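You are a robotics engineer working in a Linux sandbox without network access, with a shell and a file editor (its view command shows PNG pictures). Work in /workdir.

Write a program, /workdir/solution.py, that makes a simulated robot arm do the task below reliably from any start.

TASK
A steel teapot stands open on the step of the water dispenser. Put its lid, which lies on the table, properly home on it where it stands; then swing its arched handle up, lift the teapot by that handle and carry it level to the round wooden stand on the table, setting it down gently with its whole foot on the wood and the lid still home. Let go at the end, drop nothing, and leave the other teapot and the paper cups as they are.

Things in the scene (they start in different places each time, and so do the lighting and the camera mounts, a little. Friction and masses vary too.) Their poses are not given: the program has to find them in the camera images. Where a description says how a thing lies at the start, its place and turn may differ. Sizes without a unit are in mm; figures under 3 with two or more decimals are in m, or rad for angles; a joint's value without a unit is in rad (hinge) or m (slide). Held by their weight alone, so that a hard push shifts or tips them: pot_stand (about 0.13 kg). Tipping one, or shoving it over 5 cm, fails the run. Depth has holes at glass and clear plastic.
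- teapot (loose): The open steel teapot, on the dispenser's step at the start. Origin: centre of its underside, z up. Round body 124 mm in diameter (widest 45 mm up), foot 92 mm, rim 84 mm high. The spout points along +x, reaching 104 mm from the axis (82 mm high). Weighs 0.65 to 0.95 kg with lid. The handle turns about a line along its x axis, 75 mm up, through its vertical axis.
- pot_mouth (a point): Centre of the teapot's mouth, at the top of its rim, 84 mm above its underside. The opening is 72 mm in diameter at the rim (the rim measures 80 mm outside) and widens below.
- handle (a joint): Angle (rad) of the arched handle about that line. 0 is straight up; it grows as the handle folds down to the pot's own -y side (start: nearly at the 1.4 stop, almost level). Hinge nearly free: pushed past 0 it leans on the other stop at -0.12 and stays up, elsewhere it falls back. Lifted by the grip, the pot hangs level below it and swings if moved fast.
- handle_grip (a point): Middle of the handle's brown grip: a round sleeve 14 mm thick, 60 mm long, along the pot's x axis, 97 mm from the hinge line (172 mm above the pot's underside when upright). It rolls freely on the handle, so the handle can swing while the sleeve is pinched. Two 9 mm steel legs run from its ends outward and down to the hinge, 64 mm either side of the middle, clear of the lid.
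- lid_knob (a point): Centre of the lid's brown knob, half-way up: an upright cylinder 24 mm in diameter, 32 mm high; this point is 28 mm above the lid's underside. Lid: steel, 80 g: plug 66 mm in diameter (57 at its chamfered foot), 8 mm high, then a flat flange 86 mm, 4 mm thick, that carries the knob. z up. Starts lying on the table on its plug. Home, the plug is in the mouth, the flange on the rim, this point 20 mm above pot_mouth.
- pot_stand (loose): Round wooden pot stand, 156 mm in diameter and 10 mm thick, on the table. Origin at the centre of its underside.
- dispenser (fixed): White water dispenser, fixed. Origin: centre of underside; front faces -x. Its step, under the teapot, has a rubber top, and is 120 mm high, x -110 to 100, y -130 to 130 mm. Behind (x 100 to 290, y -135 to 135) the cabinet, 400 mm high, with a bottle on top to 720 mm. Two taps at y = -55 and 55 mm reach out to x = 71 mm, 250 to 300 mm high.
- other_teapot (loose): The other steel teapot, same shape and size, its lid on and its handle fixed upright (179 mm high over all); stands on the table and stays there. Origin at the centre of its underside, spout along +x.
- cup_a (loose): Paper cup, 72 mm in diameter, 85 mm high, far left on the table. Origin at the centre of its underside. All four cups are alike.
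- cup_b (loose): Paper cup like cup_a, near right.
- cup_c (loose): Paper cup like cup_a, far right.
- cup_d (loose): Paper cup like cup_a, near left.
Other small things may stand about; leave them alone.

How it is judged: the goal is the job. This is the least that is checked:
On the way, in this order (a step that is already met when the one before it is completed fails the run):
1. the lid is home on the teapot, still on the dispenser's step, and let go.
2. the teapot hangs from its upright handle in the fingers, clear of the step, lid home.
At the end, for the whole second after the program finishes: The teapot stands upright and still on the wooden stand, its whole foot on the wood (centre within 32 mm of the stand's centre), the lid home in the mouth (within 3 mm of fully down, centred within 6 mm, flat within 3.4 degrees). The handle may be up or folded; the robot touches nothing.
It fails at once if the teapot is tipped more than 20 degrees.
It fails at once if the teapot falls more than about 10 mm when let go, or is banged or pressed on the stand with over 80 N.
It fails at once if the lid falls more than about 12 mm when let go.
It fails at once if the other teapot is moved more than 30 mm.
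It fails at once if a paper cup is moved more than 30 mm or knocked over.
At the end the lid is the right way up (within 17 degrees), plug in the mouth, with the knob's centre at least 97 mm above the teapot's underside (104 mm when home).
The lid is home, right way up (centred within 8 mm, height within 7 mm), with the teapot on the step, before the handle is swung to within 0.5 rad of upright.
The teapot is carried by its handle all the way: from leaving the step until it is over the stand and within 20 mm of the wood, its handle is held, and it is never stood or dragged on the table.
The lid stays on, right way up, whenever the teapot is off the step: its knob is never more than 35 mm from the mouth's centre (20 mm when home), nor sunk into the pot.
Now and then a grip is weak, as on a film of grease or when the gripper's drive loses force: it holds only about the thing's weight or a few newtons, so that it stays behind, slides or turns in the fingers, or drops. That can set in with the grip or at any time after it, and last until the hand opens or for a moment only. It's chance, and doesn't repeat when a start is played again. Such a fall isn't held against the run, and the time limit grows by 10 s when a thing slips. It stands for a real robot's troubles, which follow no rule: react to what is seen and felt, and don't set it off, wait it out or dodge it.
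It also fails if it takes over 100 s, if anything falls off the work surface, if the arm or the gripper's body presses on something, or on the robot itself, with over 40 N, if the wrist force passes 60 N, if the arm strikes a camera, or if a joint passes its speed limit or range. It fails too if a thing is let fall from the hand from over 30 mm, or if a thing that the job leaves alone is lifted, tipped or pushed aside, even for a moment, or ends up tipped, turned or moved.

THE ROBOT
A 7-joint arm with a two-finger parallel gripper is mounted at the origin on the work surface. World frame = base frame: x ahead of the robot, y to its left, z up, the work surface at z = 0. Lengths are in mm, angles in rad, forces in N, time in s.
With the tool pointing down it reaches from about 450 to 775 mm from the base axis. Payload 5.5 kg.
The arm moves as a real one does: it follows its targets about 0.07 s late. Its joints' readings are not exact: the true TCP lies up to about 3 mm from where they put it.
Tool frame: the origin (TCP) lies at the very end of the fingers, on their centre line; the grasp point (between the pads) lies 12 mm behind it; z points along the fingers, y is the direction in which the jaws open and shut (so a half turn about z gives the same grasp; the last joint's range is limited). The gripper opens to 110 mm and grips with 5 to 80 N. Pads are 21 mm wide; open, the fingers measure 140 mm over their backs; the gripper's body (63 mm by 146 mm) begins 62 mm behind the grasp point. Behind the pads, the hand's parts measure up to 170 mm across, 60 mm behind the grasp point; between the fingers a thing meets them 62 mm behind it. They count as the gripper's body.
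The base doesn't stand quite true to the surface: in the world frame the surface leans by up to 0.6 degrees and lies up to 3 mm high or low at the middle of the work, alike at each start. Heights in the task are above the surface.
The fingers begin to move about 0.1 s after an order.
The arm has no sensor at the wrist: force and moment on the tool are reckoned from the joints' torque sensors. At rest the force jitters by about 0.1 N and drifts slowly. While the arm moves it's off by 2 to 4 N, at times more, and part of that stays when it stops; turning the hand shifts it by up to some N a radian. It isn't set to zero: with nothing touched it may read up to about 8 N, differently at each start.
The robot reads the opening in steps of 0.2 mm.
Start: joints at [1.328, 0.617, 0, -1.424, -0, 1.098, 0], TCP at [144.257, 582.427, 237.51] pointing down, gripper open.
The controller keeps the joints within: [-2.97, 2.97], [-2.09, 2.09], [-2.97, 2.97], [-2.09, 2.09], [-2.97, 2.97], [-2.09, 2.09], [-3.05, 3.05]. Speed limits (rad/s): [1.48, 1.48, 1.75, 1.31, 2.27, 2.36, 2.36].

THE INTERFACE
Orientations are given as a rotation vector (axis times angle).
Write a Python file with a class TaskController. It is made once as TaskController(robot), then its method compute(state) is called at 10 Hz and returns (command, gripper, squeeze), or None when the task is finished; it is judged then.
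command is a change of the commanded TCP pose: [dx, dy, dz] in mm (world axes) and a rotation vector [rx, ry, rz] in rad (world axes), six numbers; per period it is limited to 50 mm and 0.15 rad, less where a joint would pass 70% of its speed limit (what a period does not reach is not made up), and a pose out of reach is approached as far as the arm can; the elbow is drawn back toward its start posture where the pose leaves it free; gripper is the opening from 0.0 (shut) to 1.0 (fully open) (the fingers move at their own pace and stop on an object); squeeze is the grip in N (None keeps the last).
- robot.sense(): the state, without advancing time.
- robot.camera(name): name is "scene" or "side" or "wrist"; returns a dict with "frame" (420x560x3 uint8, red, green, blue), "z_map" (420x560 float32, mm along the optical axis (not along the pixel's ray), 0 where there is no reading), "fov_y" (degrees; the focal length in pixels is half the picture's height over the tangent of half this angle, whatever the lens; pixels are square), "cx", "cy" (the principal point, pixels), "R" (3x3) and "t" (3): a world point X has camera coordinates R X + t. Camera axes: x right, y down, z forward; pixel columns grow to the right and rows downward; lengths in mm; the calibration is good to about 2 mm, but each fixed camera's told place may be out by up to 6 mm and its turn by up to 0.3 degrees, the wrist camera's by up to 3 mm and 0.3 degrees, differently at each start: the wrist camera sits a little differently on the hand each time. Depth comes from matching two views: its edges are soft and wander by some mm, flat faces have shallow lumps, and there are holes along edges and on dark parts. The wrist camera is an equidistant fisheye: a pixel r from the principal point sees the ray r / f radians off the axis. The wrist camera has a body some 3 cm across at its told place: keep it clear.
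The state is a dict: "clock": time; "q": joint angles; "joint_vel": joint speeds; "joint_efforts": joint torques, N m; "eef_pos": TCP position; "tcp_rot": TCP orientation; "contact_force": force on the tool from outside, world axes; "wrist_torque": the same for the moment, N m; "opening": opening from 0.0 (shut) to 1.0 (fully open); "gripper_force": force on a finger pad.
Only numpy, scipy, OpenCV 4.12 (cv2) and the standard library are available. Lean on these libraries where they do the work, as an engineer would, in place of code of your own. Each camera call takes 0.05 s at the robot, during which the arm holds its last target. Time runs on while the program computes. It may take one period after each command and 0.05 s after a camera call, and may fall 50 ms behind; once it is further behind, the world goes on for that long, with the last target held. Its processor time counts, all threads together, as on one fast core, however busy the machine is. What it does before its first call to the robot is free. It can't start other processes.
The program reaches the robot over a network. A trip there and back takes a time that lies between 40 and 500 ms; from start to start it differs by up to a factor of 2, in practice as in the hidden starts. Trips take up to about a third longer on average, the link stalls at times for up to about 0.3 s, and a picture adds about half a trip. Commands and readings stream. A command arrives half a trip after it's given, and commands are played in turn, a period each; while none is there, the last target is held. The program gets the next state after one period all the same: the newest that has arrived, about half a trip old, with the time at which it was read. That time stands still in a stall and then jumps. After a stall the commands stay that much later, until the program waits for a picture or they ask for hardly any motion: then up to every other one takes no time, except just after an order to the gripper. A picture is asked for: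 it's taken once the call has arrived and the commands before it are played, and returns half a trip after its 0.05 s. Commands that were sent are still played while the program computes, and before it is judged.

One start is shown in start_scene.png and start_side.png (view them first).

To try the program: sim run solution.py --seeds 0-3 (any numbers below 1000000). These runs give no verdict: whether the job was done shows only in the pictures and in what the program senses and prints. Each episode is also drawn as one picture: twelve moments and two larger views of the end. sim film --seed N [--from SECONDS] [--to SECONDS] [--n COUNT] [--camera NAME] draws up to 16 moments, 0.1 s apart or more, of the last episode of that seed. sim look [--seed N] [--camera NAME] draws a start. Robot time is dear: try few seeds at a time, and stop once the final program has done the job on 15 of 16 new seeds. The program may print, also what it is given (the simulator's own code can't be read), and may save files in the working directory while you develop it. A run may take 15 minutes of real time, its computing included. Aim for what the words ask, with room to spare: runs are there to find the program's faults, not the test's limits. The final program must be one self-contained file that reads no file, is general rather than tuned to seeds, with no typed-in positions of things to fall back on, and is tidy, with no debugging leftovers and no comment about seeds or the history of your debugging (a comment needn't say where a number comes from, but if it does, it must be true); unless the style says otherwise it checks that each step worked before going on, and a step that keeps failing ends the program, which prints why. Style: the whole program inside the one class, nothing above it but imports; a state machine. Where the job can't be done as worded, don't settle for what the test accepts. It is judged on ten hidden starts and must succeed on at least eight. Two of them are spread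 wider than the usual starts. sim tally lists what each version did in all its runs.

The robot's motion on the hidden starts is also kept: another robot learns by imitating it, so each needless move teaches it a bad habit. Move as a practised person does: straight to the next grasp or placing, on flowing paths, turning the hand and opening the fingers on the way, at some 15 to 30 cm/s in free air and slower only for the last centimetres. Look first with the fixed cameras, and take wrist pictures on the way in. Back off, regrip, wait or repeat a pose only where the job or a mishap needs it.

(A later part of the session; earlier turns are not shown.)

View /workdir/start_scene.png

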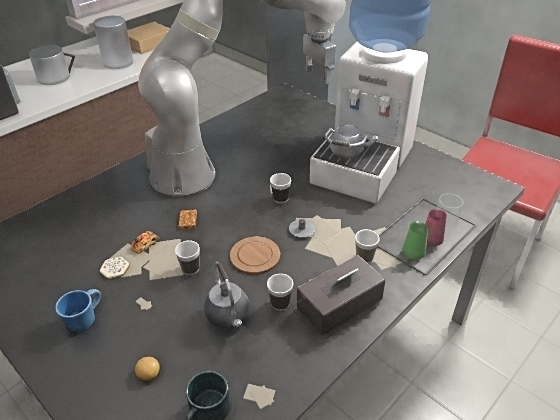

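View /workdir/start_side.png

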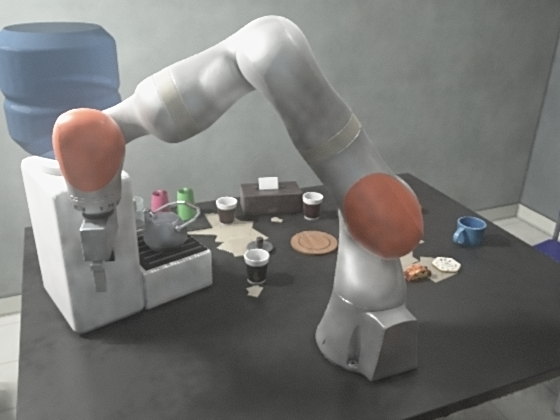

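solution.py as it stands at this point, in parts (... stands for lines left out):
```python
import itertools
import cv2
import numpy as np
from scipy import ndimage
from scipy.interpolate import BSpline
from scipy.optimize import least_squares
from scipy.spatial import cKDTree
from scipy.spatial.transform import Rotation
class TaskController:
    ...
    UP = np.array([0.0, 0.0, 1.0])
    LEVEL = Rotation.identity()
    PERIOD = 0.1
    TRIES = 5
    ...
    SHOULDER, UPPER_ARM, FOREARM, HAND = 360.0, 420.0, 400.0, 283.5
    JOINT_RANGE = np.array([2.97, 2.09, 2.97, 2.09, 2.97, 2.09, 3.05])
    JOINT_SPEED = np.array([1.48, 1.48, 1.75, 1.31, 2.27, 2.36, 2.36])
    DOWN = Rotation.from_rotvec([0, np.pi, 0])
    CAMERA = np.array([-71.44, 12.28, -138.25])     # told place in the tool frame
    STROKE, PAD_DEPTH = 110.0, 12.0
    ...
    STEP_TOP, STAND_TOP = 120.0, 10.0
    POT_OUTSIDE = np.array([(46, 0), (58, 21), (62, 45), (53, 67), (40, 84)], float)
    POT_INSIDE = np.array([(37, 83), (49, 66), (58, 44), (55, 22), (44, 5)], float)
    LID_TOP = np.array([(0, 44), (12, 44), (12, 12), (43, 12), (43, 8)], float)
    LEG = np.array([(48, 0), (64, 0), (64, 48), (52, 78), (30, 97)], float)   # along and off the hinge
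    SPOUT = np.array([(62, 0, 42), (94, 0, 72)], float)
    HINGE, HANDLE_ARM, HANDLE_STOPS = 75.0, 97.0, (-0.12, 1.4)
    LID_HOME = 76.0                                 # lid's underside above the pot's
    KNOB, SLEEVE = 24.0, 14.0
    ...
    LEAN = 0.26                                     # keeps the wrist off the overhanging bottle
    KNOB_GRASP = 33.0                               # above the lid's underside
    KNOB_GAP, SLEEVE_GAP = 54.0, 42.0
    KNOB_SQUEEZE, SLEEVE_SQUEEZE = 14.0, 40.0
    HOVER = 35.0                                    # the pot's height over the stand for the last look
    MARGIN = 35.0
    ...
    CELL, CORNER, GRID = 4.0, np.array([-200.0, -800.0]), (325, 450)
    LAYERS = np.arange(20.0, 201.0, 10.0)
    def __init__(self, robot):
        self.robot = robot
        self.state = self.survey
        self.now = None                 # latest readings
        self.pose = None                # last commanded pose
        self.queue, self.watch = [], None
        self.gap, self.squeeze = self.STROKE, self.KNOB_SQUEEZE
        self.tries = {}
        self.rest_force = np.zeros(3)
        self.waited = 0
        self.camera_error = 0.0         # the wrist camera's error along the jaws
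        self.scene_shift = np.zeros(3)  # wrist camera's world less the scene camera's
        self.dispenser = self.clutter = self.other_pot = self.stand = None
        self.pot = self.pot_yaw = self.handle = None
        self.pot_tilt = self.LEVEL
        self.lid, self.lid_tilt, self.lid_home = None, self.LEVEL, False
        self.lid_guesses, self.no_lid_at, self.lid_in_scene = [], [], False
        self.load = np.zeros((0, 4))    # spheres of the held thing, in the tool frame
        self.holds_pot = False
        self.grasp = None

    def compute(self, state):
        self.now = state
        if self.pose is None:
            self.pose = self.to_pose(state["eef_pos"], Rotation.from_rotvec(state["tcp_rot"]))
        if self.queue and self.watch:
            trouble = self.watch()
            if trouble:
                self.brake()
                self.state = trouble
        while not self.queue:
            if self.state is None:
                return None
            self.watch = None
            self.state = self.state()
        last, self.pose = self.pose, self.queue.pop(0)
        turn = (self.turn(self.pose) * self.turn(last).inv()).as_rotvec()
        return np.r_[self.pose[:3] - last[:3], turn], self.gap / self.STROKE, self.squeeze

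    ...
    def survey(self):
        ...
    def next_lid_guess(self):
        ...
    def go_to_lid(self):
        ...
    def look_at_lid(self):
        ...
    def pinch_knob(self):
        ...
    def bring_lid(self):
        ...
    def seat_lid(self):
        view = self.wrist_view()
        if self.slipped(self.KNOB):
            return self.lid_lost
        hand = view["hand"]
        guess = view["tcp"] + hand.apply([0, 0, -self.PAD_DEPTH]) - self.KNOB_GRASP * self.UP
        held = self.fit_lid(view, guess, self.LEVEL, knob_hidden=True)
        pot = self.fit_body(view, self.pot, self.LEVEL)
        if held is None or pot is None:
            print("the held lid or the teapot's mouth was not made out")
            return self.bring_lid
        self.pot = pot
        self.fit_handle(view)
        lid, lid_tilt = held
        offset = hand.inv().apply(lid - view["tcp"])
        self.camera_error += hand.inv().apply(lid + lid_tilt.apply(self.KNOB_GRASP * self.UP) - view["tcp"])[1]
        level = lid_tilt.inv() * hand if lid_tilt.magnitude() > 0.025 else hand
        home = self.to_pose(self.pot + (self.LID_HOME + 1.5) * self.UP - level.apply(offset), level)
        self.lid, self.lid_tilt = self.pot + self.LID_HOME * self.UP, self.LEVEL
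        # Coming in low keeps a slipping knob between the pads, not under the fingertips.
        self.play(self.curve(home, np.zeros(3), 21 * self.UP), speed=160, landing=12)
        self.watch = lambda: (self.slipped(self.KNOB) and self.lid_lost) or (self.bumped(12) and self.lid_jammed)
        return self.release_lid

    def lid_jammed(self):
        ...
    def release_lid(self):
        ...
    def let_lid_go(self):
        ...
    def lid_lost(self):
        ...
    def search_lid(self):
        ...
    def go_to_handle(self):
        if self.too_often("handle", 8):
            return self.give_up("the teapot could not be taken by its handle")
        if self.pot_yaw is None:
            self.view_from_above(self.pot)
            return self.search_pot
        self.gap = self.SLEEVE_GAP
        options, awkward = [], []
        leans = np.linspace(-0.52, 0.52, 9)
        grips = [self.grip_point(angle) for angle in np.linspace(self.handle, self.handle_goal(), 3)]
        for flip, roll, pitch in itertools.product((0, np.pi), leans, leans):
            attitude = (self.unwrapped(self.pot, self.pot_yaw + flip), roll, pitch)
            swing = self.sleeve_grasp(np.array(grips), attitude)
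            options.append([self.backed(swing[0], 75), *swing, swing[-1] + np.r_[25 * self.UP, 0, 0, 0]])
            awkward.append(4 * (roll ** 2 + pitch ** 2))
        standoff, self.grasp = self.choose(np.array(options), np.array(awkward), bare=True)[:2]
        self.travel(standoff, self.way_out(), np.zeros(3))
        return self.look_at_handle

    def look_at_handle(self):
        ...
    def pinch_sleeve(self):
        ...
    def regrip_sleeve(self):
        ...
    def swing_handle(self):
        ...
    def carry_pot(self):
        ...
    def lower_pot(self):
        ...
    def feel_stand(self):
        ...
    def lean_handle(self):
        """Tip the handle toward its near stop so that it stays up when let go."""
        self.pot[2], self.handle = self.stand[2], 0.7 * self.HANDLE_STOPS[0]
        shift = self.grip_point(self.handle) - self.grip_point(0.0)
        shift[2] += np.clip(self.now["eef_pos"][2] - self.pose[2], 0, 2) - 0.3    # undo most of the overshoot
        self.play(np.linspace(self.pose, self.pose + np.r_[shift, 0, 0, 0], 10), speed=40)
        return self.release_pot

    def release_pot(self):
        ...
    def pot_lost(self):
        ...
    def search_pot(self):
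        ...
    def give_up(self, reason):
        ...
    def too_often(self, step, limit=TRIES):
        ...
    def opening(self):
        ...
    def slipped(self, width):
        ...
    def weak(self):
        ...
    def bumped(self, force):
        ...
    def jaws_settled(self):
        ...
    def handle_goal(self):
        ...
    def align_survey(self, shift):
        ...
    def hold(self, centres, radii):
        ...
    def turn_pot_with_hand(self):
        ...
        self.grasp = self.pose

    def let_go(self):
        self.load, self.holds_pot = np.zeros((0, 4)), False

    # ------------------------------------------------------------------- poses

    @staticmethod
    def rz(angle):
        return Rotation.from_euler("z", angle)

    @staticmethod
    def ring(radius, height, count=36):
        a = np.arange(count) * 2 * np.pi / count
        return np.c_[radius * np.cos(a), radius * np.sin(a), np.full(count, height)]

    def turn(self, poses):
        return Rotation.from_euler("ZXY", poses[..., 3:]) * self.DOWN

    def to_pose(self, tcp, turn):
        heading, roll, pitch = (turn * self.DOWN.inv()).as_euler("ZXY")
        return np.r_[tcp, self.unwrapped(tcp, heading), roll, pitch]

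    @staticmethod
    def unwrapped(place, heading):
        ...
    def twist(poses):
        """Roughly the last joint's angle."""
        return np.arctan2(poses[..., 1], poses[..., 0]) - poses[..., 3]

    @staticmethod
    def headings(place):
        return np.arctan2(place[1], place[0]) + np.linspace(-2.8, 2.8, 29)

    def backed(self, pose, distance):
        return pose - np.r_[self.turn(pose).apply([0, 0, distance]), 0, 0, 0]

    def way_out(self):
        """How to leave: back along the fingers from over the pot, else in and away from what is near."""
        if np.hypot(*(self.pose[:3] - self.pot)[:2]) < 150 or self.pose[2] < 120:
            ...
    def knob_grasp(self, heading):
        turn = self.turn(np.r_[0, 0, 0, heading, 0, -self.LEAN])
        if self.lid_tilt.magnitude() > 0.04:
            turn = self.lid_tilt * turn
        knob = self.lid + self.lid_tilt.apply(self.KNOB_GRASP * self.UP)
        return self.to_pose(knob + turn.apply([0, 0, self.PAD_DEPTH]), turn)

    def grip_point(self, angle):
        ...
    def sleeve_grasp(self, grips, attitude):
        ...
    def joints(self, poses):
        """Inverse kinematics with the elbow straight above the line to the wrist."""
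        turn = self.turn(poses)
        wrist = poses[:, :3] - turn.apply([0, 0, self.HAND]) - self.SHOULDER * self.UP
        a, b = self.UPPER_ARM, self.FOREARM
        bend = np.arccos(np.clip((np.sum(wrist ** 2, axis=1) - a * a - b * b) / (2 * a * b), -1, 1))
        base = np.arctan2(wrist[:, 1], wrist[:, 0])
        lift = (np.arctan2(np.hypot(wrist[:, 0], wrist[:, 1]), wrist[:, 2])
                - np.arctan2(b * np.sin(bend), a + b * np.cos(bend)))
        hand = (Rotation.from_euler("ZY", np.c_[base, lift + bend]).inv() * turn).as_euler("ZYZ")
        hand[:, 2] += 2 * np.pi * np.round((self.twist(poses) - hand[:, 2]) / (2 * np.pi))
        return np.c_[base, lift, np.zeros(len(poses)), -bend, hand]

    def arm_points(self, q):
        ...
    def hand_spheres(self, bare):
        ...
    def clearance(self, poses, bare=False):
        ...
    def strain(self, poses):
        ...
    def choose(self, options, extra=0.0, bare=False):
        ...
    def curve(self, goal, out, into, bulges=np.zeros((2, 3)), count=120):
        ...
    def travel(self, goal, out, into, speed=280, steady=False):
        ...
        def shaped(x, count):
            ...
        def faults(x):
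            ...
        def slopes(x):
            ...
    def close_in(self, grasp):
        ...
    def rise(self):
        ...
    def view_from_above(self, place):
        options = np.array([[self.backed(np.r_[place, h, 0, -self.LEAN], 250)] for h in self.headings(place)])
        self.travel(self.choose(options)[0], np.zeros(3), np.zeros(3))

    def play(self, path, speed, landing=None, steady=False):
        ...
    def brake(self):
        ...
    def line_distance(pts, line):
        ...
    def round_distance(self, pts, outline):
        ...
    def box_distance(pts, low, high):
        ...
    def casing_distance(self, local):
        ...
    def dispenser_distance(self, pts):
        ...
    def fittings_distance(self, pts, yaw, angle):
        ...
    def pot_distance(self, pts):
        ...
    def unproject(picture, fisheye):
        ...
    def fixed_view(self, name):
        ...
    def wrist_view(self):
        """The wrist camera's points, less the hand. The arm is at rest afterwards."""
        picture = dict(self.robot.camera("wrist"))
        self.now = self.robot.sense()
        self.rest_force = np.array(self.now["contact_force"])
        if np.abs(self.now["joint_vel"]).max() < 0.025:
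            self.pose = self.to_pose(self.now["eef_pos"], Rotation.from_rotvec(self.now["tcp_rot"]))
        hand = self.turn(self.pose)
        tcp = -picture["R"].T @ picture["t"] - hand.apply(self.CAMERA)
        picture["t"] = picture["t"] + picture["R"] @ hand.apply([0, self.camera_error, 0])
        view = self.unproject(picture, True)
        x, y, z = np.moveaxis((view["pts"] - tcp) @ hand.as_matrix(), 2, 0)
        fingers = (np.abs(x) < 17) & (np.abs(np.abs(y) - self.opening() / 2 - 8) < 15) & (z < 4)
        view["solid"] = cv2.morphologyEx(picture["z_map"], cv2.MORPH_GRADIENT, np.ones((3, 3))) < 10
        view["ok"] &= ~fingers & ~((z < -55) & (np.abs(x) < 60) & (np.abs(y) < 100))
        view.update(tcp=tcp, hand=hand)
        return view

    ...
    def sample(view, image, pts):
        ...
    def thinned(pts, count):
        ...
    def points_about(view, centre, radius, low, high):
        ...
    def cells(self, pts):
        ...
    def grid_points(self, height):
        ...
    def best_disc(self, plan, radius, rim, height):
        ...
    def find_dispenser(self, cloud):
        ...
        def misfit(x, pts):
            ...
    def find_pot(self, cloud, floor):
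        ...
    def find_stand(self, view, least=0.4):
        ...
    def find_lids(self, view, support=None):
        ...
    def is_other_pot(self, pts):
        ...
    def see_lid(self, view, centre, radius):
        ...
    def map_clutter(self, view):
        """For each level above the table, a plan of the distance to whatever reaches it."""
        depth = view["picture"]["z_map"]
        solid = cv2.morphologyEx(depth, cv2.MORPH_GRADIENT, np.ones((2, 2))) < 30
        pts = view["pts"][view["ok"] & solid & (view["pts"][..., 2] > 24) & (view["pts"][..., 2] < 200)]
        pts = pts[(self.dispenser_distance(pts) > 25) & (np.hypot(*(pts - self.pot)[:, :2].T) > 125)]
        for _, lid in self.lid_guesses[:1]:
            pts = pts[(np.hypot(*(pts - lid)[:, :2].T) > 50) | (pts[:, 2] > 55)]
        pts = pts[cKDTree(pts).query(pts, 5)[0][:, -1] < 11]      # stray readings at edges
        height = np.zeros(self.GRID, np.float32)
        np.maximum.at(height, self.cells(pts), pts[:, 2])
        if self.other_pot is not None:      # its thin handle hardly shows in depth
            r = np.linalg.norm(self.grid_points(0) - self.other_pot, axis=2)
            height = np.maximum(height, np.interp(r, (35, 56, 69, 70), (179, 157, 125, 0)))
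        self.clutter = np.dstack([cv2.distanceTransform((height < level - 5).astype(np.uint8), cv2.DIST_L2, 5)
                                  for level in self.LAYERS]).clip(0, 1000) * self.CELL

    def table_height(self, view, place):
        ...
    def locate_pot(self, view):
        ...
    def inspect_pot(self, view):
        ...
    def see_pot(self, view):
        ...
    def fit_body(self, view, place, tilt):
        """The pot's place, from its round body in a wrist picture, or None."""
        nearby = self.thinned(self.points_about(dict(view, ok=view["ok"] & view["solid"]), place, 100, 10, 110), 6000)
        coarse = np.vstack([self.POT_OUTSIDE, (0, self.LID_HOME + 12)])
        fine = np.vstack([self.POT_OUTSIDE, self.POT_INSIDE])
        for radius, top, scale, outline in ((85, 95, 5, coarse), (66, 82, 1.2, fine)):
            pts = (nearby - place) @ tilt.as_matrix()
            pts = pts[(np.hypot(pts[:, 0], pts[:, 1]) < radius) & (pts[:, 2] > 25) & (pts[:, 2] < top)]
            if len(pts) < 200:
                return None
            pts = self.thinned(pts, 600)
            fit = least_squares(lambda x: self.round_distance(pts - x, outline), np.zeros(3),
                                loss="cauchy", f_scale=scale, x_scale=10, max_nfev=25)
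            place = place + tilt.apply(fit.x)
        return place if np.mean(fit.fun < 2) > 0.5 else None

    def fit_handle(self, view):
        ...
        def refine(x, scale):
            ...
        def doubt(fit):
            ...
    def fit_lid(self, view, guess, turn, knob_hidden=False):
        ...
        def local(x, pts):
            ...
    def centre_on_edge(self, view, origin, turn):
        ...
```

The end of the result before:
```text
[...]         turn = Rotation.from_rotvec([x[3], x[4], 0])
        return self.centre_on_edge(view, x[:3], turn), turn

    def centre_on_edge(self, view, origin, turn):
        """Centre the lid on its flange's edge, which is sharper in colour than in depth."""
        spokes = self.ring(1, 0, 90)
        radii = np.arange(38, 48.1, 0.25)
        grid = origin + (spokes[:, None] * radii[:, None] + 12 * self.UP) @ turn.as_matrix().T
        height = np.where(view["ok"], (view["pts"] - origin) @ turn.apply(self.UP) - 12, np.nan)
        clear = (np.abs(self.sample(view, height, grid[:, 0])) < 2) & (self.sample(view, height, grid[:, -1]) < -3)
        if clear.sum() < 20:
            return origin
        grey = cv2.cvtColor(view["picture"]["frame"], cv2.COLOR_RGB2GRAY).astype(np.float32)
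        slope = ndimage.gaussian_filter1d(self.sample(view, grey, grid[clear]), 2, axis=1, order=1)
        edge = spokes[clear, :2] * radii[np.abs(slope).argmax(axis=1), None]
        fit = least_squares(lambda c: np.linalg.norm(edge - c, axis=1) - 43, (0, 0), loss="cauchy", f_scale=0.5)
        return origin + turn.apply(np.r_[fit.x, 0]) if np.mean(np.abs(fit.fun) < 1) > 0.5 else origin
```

```bash
cd /workdir; python3 - <<'E'
s=open('solution.py').read()
def rep(a,b):
    global s
    assert s.count(a)==1,a
    s=s.replace(a,b)
def between(a,b,new):
    global s
    i=s.index(a); j=s.index(b,i); s=s[:i]+new+s[j:]
between("    def to_pose(","    @staticmethod\n    def twist",'''    def to_pose(self, tcp, turn, near_heading):
        heading, roll, pitch = (turn * self.DOWN.inv()).as_euler("ZXY")
        return np.r_[tcp, self.unwrapped(heading, near_heading), roll, pitch]

    @staticmethod
    def unwrapped(angle, near):
        return near + (angle - near + np.pi) % (2 * np.pi) - np.pi

    @staticmethod
    def bearing(places):
        return np.arctan2(places[..., 1], places[..., 0])

''')
between("    @staticmethod\n    def twist","    def backed",'''    def twist(self, poses):
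        """Roughly the last joint's angle."""
        return self.bearing(poses) - poses[..., 3]

    def headings(self, place):
        """The headings that the last joint allows at a place."""
        return self.bearing(place) + np.linspace(-2.8, 2.8, 29)

''')
rep('''            self.pose = self.to_pose(state["eef_pos"], Rotation.from_rotvec(state["tcp_rot"]))
''','''            tcp = np.array(state["eef_pos"])
            self.pose = self.to_pose(tcp, Rotation.from_rotvec(state["tcp_rot"]), self.bearing(tcp))
''')
rep('''Rotation.from_rotvec(self.now["tcp_rot"]))
        hand = self.turn''','''Rotation.from_rotvec(self.now["tcp_rot"]), self.pose[3])
        hand = self.turn''')
rep("level.apply(offset), level)","level.apply(offset), level, self.pose[3])")
rep("self.PAD_DEPTH]), turn)","self.PAD_DEPTH]), turn, heading)")
rep("self.unwrapped(self.pot, self.pot_yaw + flip)","self.unwrapped(self.pot_yaw + flip, self.bearing(self.pot))")
rep("hand[:, 2] += 2 * np.pi * np.round((self.twist(poses) - hand[:, 2]) / (2 * np.pi))","hand[:, 2] = self.unwrapped(hand[:, 2], self.twist(poses))")
rep("base = np.arctan2(wrist[:, 1], wrist[:, 0])","base = self.bearing(wrist)")
rep("self.choose(options)[0], np.zeros(3), np.zeros(3))","self.choose(options)[0], self.way_out(), np.zeros(3))")
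rep('''        pts = pts[(self.dispenser_distance(pts) > 25) & (np.hypot(*(pts - self.pot)[:, :2].T) > 125)]
''','''        on_pot = (np.hypot(*(pts - self.pot)[:, :2].T) < 125) & (pts[:, 2] > self.STEP_TOP)
        pts = pts[(self.dispenser_distance(pts) > 25) & ~on_pot]
''')
rep('''        nearby = self.thinned(self.points_about(dict(view, ok=view["ok"] & view["solid"]), place, 100, 10, 110), 6000)
''','''        off_edges = dict(view, ok=view["ok"] & view["solid"])
        nearby = self.thinned(self.points_about(off_edges, place, 100, 10, 110), 6000)
''')
rep("""        shift[2] += np.clip(self.now["eef_pos"][2] - self.pose[2], 0, 2) - 0.3    # undo most of the overshoot
""","""        overshoot = np.clip(self.now["eef_pos"][2] - self.pose[2], 0, 2)
        shift[2] += overshoot - 0.3         # keeps the pot just resting on the wood
""")
rep("""        self.tries = {}
        self.rest_force = np.zeros(3)
""","""        self.tries = {}
        self.rest_force = np.zeros(3)   # read at the last wrist picture
""")
open('solution.py','w').write(s)
E
OMP_NUM_THREADS=1 python3 off.py 2>/dev/null | head -12 | cut -c1-7,100-; OMP_NUM_THREADS=1 python3 a10.py | tail -2; awk 'length>120' solution.py; sim run solution.py --seeds 100-107 | grep -v printed
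```

```text
0 0.6 [] 1 32 34.0 [27.] 0.51 0.0
1 0.5 [] 0 39 45.0 [45.] 0.41 0.0035484020036897213
2 0.51 .] 0 33 35.0 [50.] 0.13 0.0
3 0.32   0.] 0 32 26.0 [35.] 1.28 0.0014790000829693617
4 0.47 .] 1 26 35.0 [55.] 0.35 0.0
5 0.51 .] 1 27 34.0 [14.] 1.95 0.002494411767805571
6 0.33   0.] 0 35 35.0 [30.] -1.04 0.0
7 0.43   0.] 0 40 6.0 [19.] 2.87 0.0
8 0.35 .] 1 34 33.0 [32.] 2.15 0.0033036461155341867
9 0.41 .] 0 44 10.0 [56.] -0.5 0.0033332699923608877
10 0.410.] 1 32 29.0 [25.] 0.46 0.0
11 0.28   0.] 0 37 37.0 [29.] 0.32 0.0021425992492902224
[ -55.  -64. -135.   68.  428.   74.   31.   18.   -6.   28.    4.   -6.    0.   12. -101.] [  8.  65. 134. 126. 749. 169.  81.  74.  63.  87.   4.   9.   1.  23.  83.]
None None
seed 100: ran (25.07 s, 1.04 s of it while the program computed)
  peaks (forces smoothed over 0.04 s; joint_speed as a share of its limit): {'wrist_N': 8.63, 'joint_speed': 0.52}
    done: the teapot stands on the stand with its lid home
seed 101: ran (25.11 s, 0.81 s of it while the program computed)
  peaks (forces smoothed over 0.04 s; joint_speed as a share of its limit): {'wrist_N': 11.02, 'joint_speed': 0.52}
    done: the teapot stands on the stand with its lid home
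seed 102: ran (24.12 s, 0.79 s of it while the program computed)
  peaks (forces smoothed over 0.04 s; joint_speed as a share of its limit): {'wrist_N': 12.74, 'joint_speed': 0.49}
    done: the teapot stands on the stand with its lid home
seed 103: ran (24.77 s, 0.88 s of it while the program computed)
  peaks (forces smoothed over 0.04 s; joint_speed as a share of its limit): {'wrist_N': 12.71, 'joint_speed': 0.5}
    done: the teapot stands on the stand with its lid home
seed 104: ran (27.06 s, 0.76 s of it while the program computed)
  peaks (forces smoothed over 0.04 s; joint_speed as a share of its limit): {'wrist_N': 25.94, 'joint_speed': 0.44}
    done: the teapot stands on the stand with its lid home
seed 105: ran (34.01 s, 1.07 s of it while the program computed)
  peaks (forces smoothed over 0.04 s; joint_speed as a share of its limit): {'wrist_N': 8.21, 'joint_speed': 0.52}
    the lid slipped from the fingers
    the lid slipped from the fingers
    done: the teapot stands on the stand with its lid home
seed 106: ran (24.14 s, 0.59 s of it while the program computed)
  peaks (forces smoothed over 0.04 s; joint_speed as a share of its limit): {'wrist_N': 15.09, 'joint_speed': 0.54}
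    done: the teapot stands on the stand with its lid home
seed 107: ran (25.34 s, 0.84 s of it while the program computed)
  peaks (forces smoothed over 0.04 s; joint_speed as a share of its limit): {'wrist_N': 9.72, 'joint_speed': 0.61}
    done: the teapot stands on the stand with its lid home
seed 100 drawn, picture: /workdir/pics/film_52_100.png
seed 101 drawn, picture: /workdir/pics/film_52_101.png
seed 102 drawn, picture: /workdir/pics/film_52_102.png
seed 103 drawn, picture: /workdir/pics/film_52_103.png
seed 104 drawn, picture: /workdir/pics/film_52_104.png
seed 105 drawn, picture: /workdir/pics/film_52_105.png
seed 106 drawn, picture: /workdir/pics/film_52_106.png
seed 107 drawn, picture: /workdir/pics/film_52_107.png
8 run
```

View /workdir/pics/film_52_104.png

View /workdir/pics/film_52_105.png

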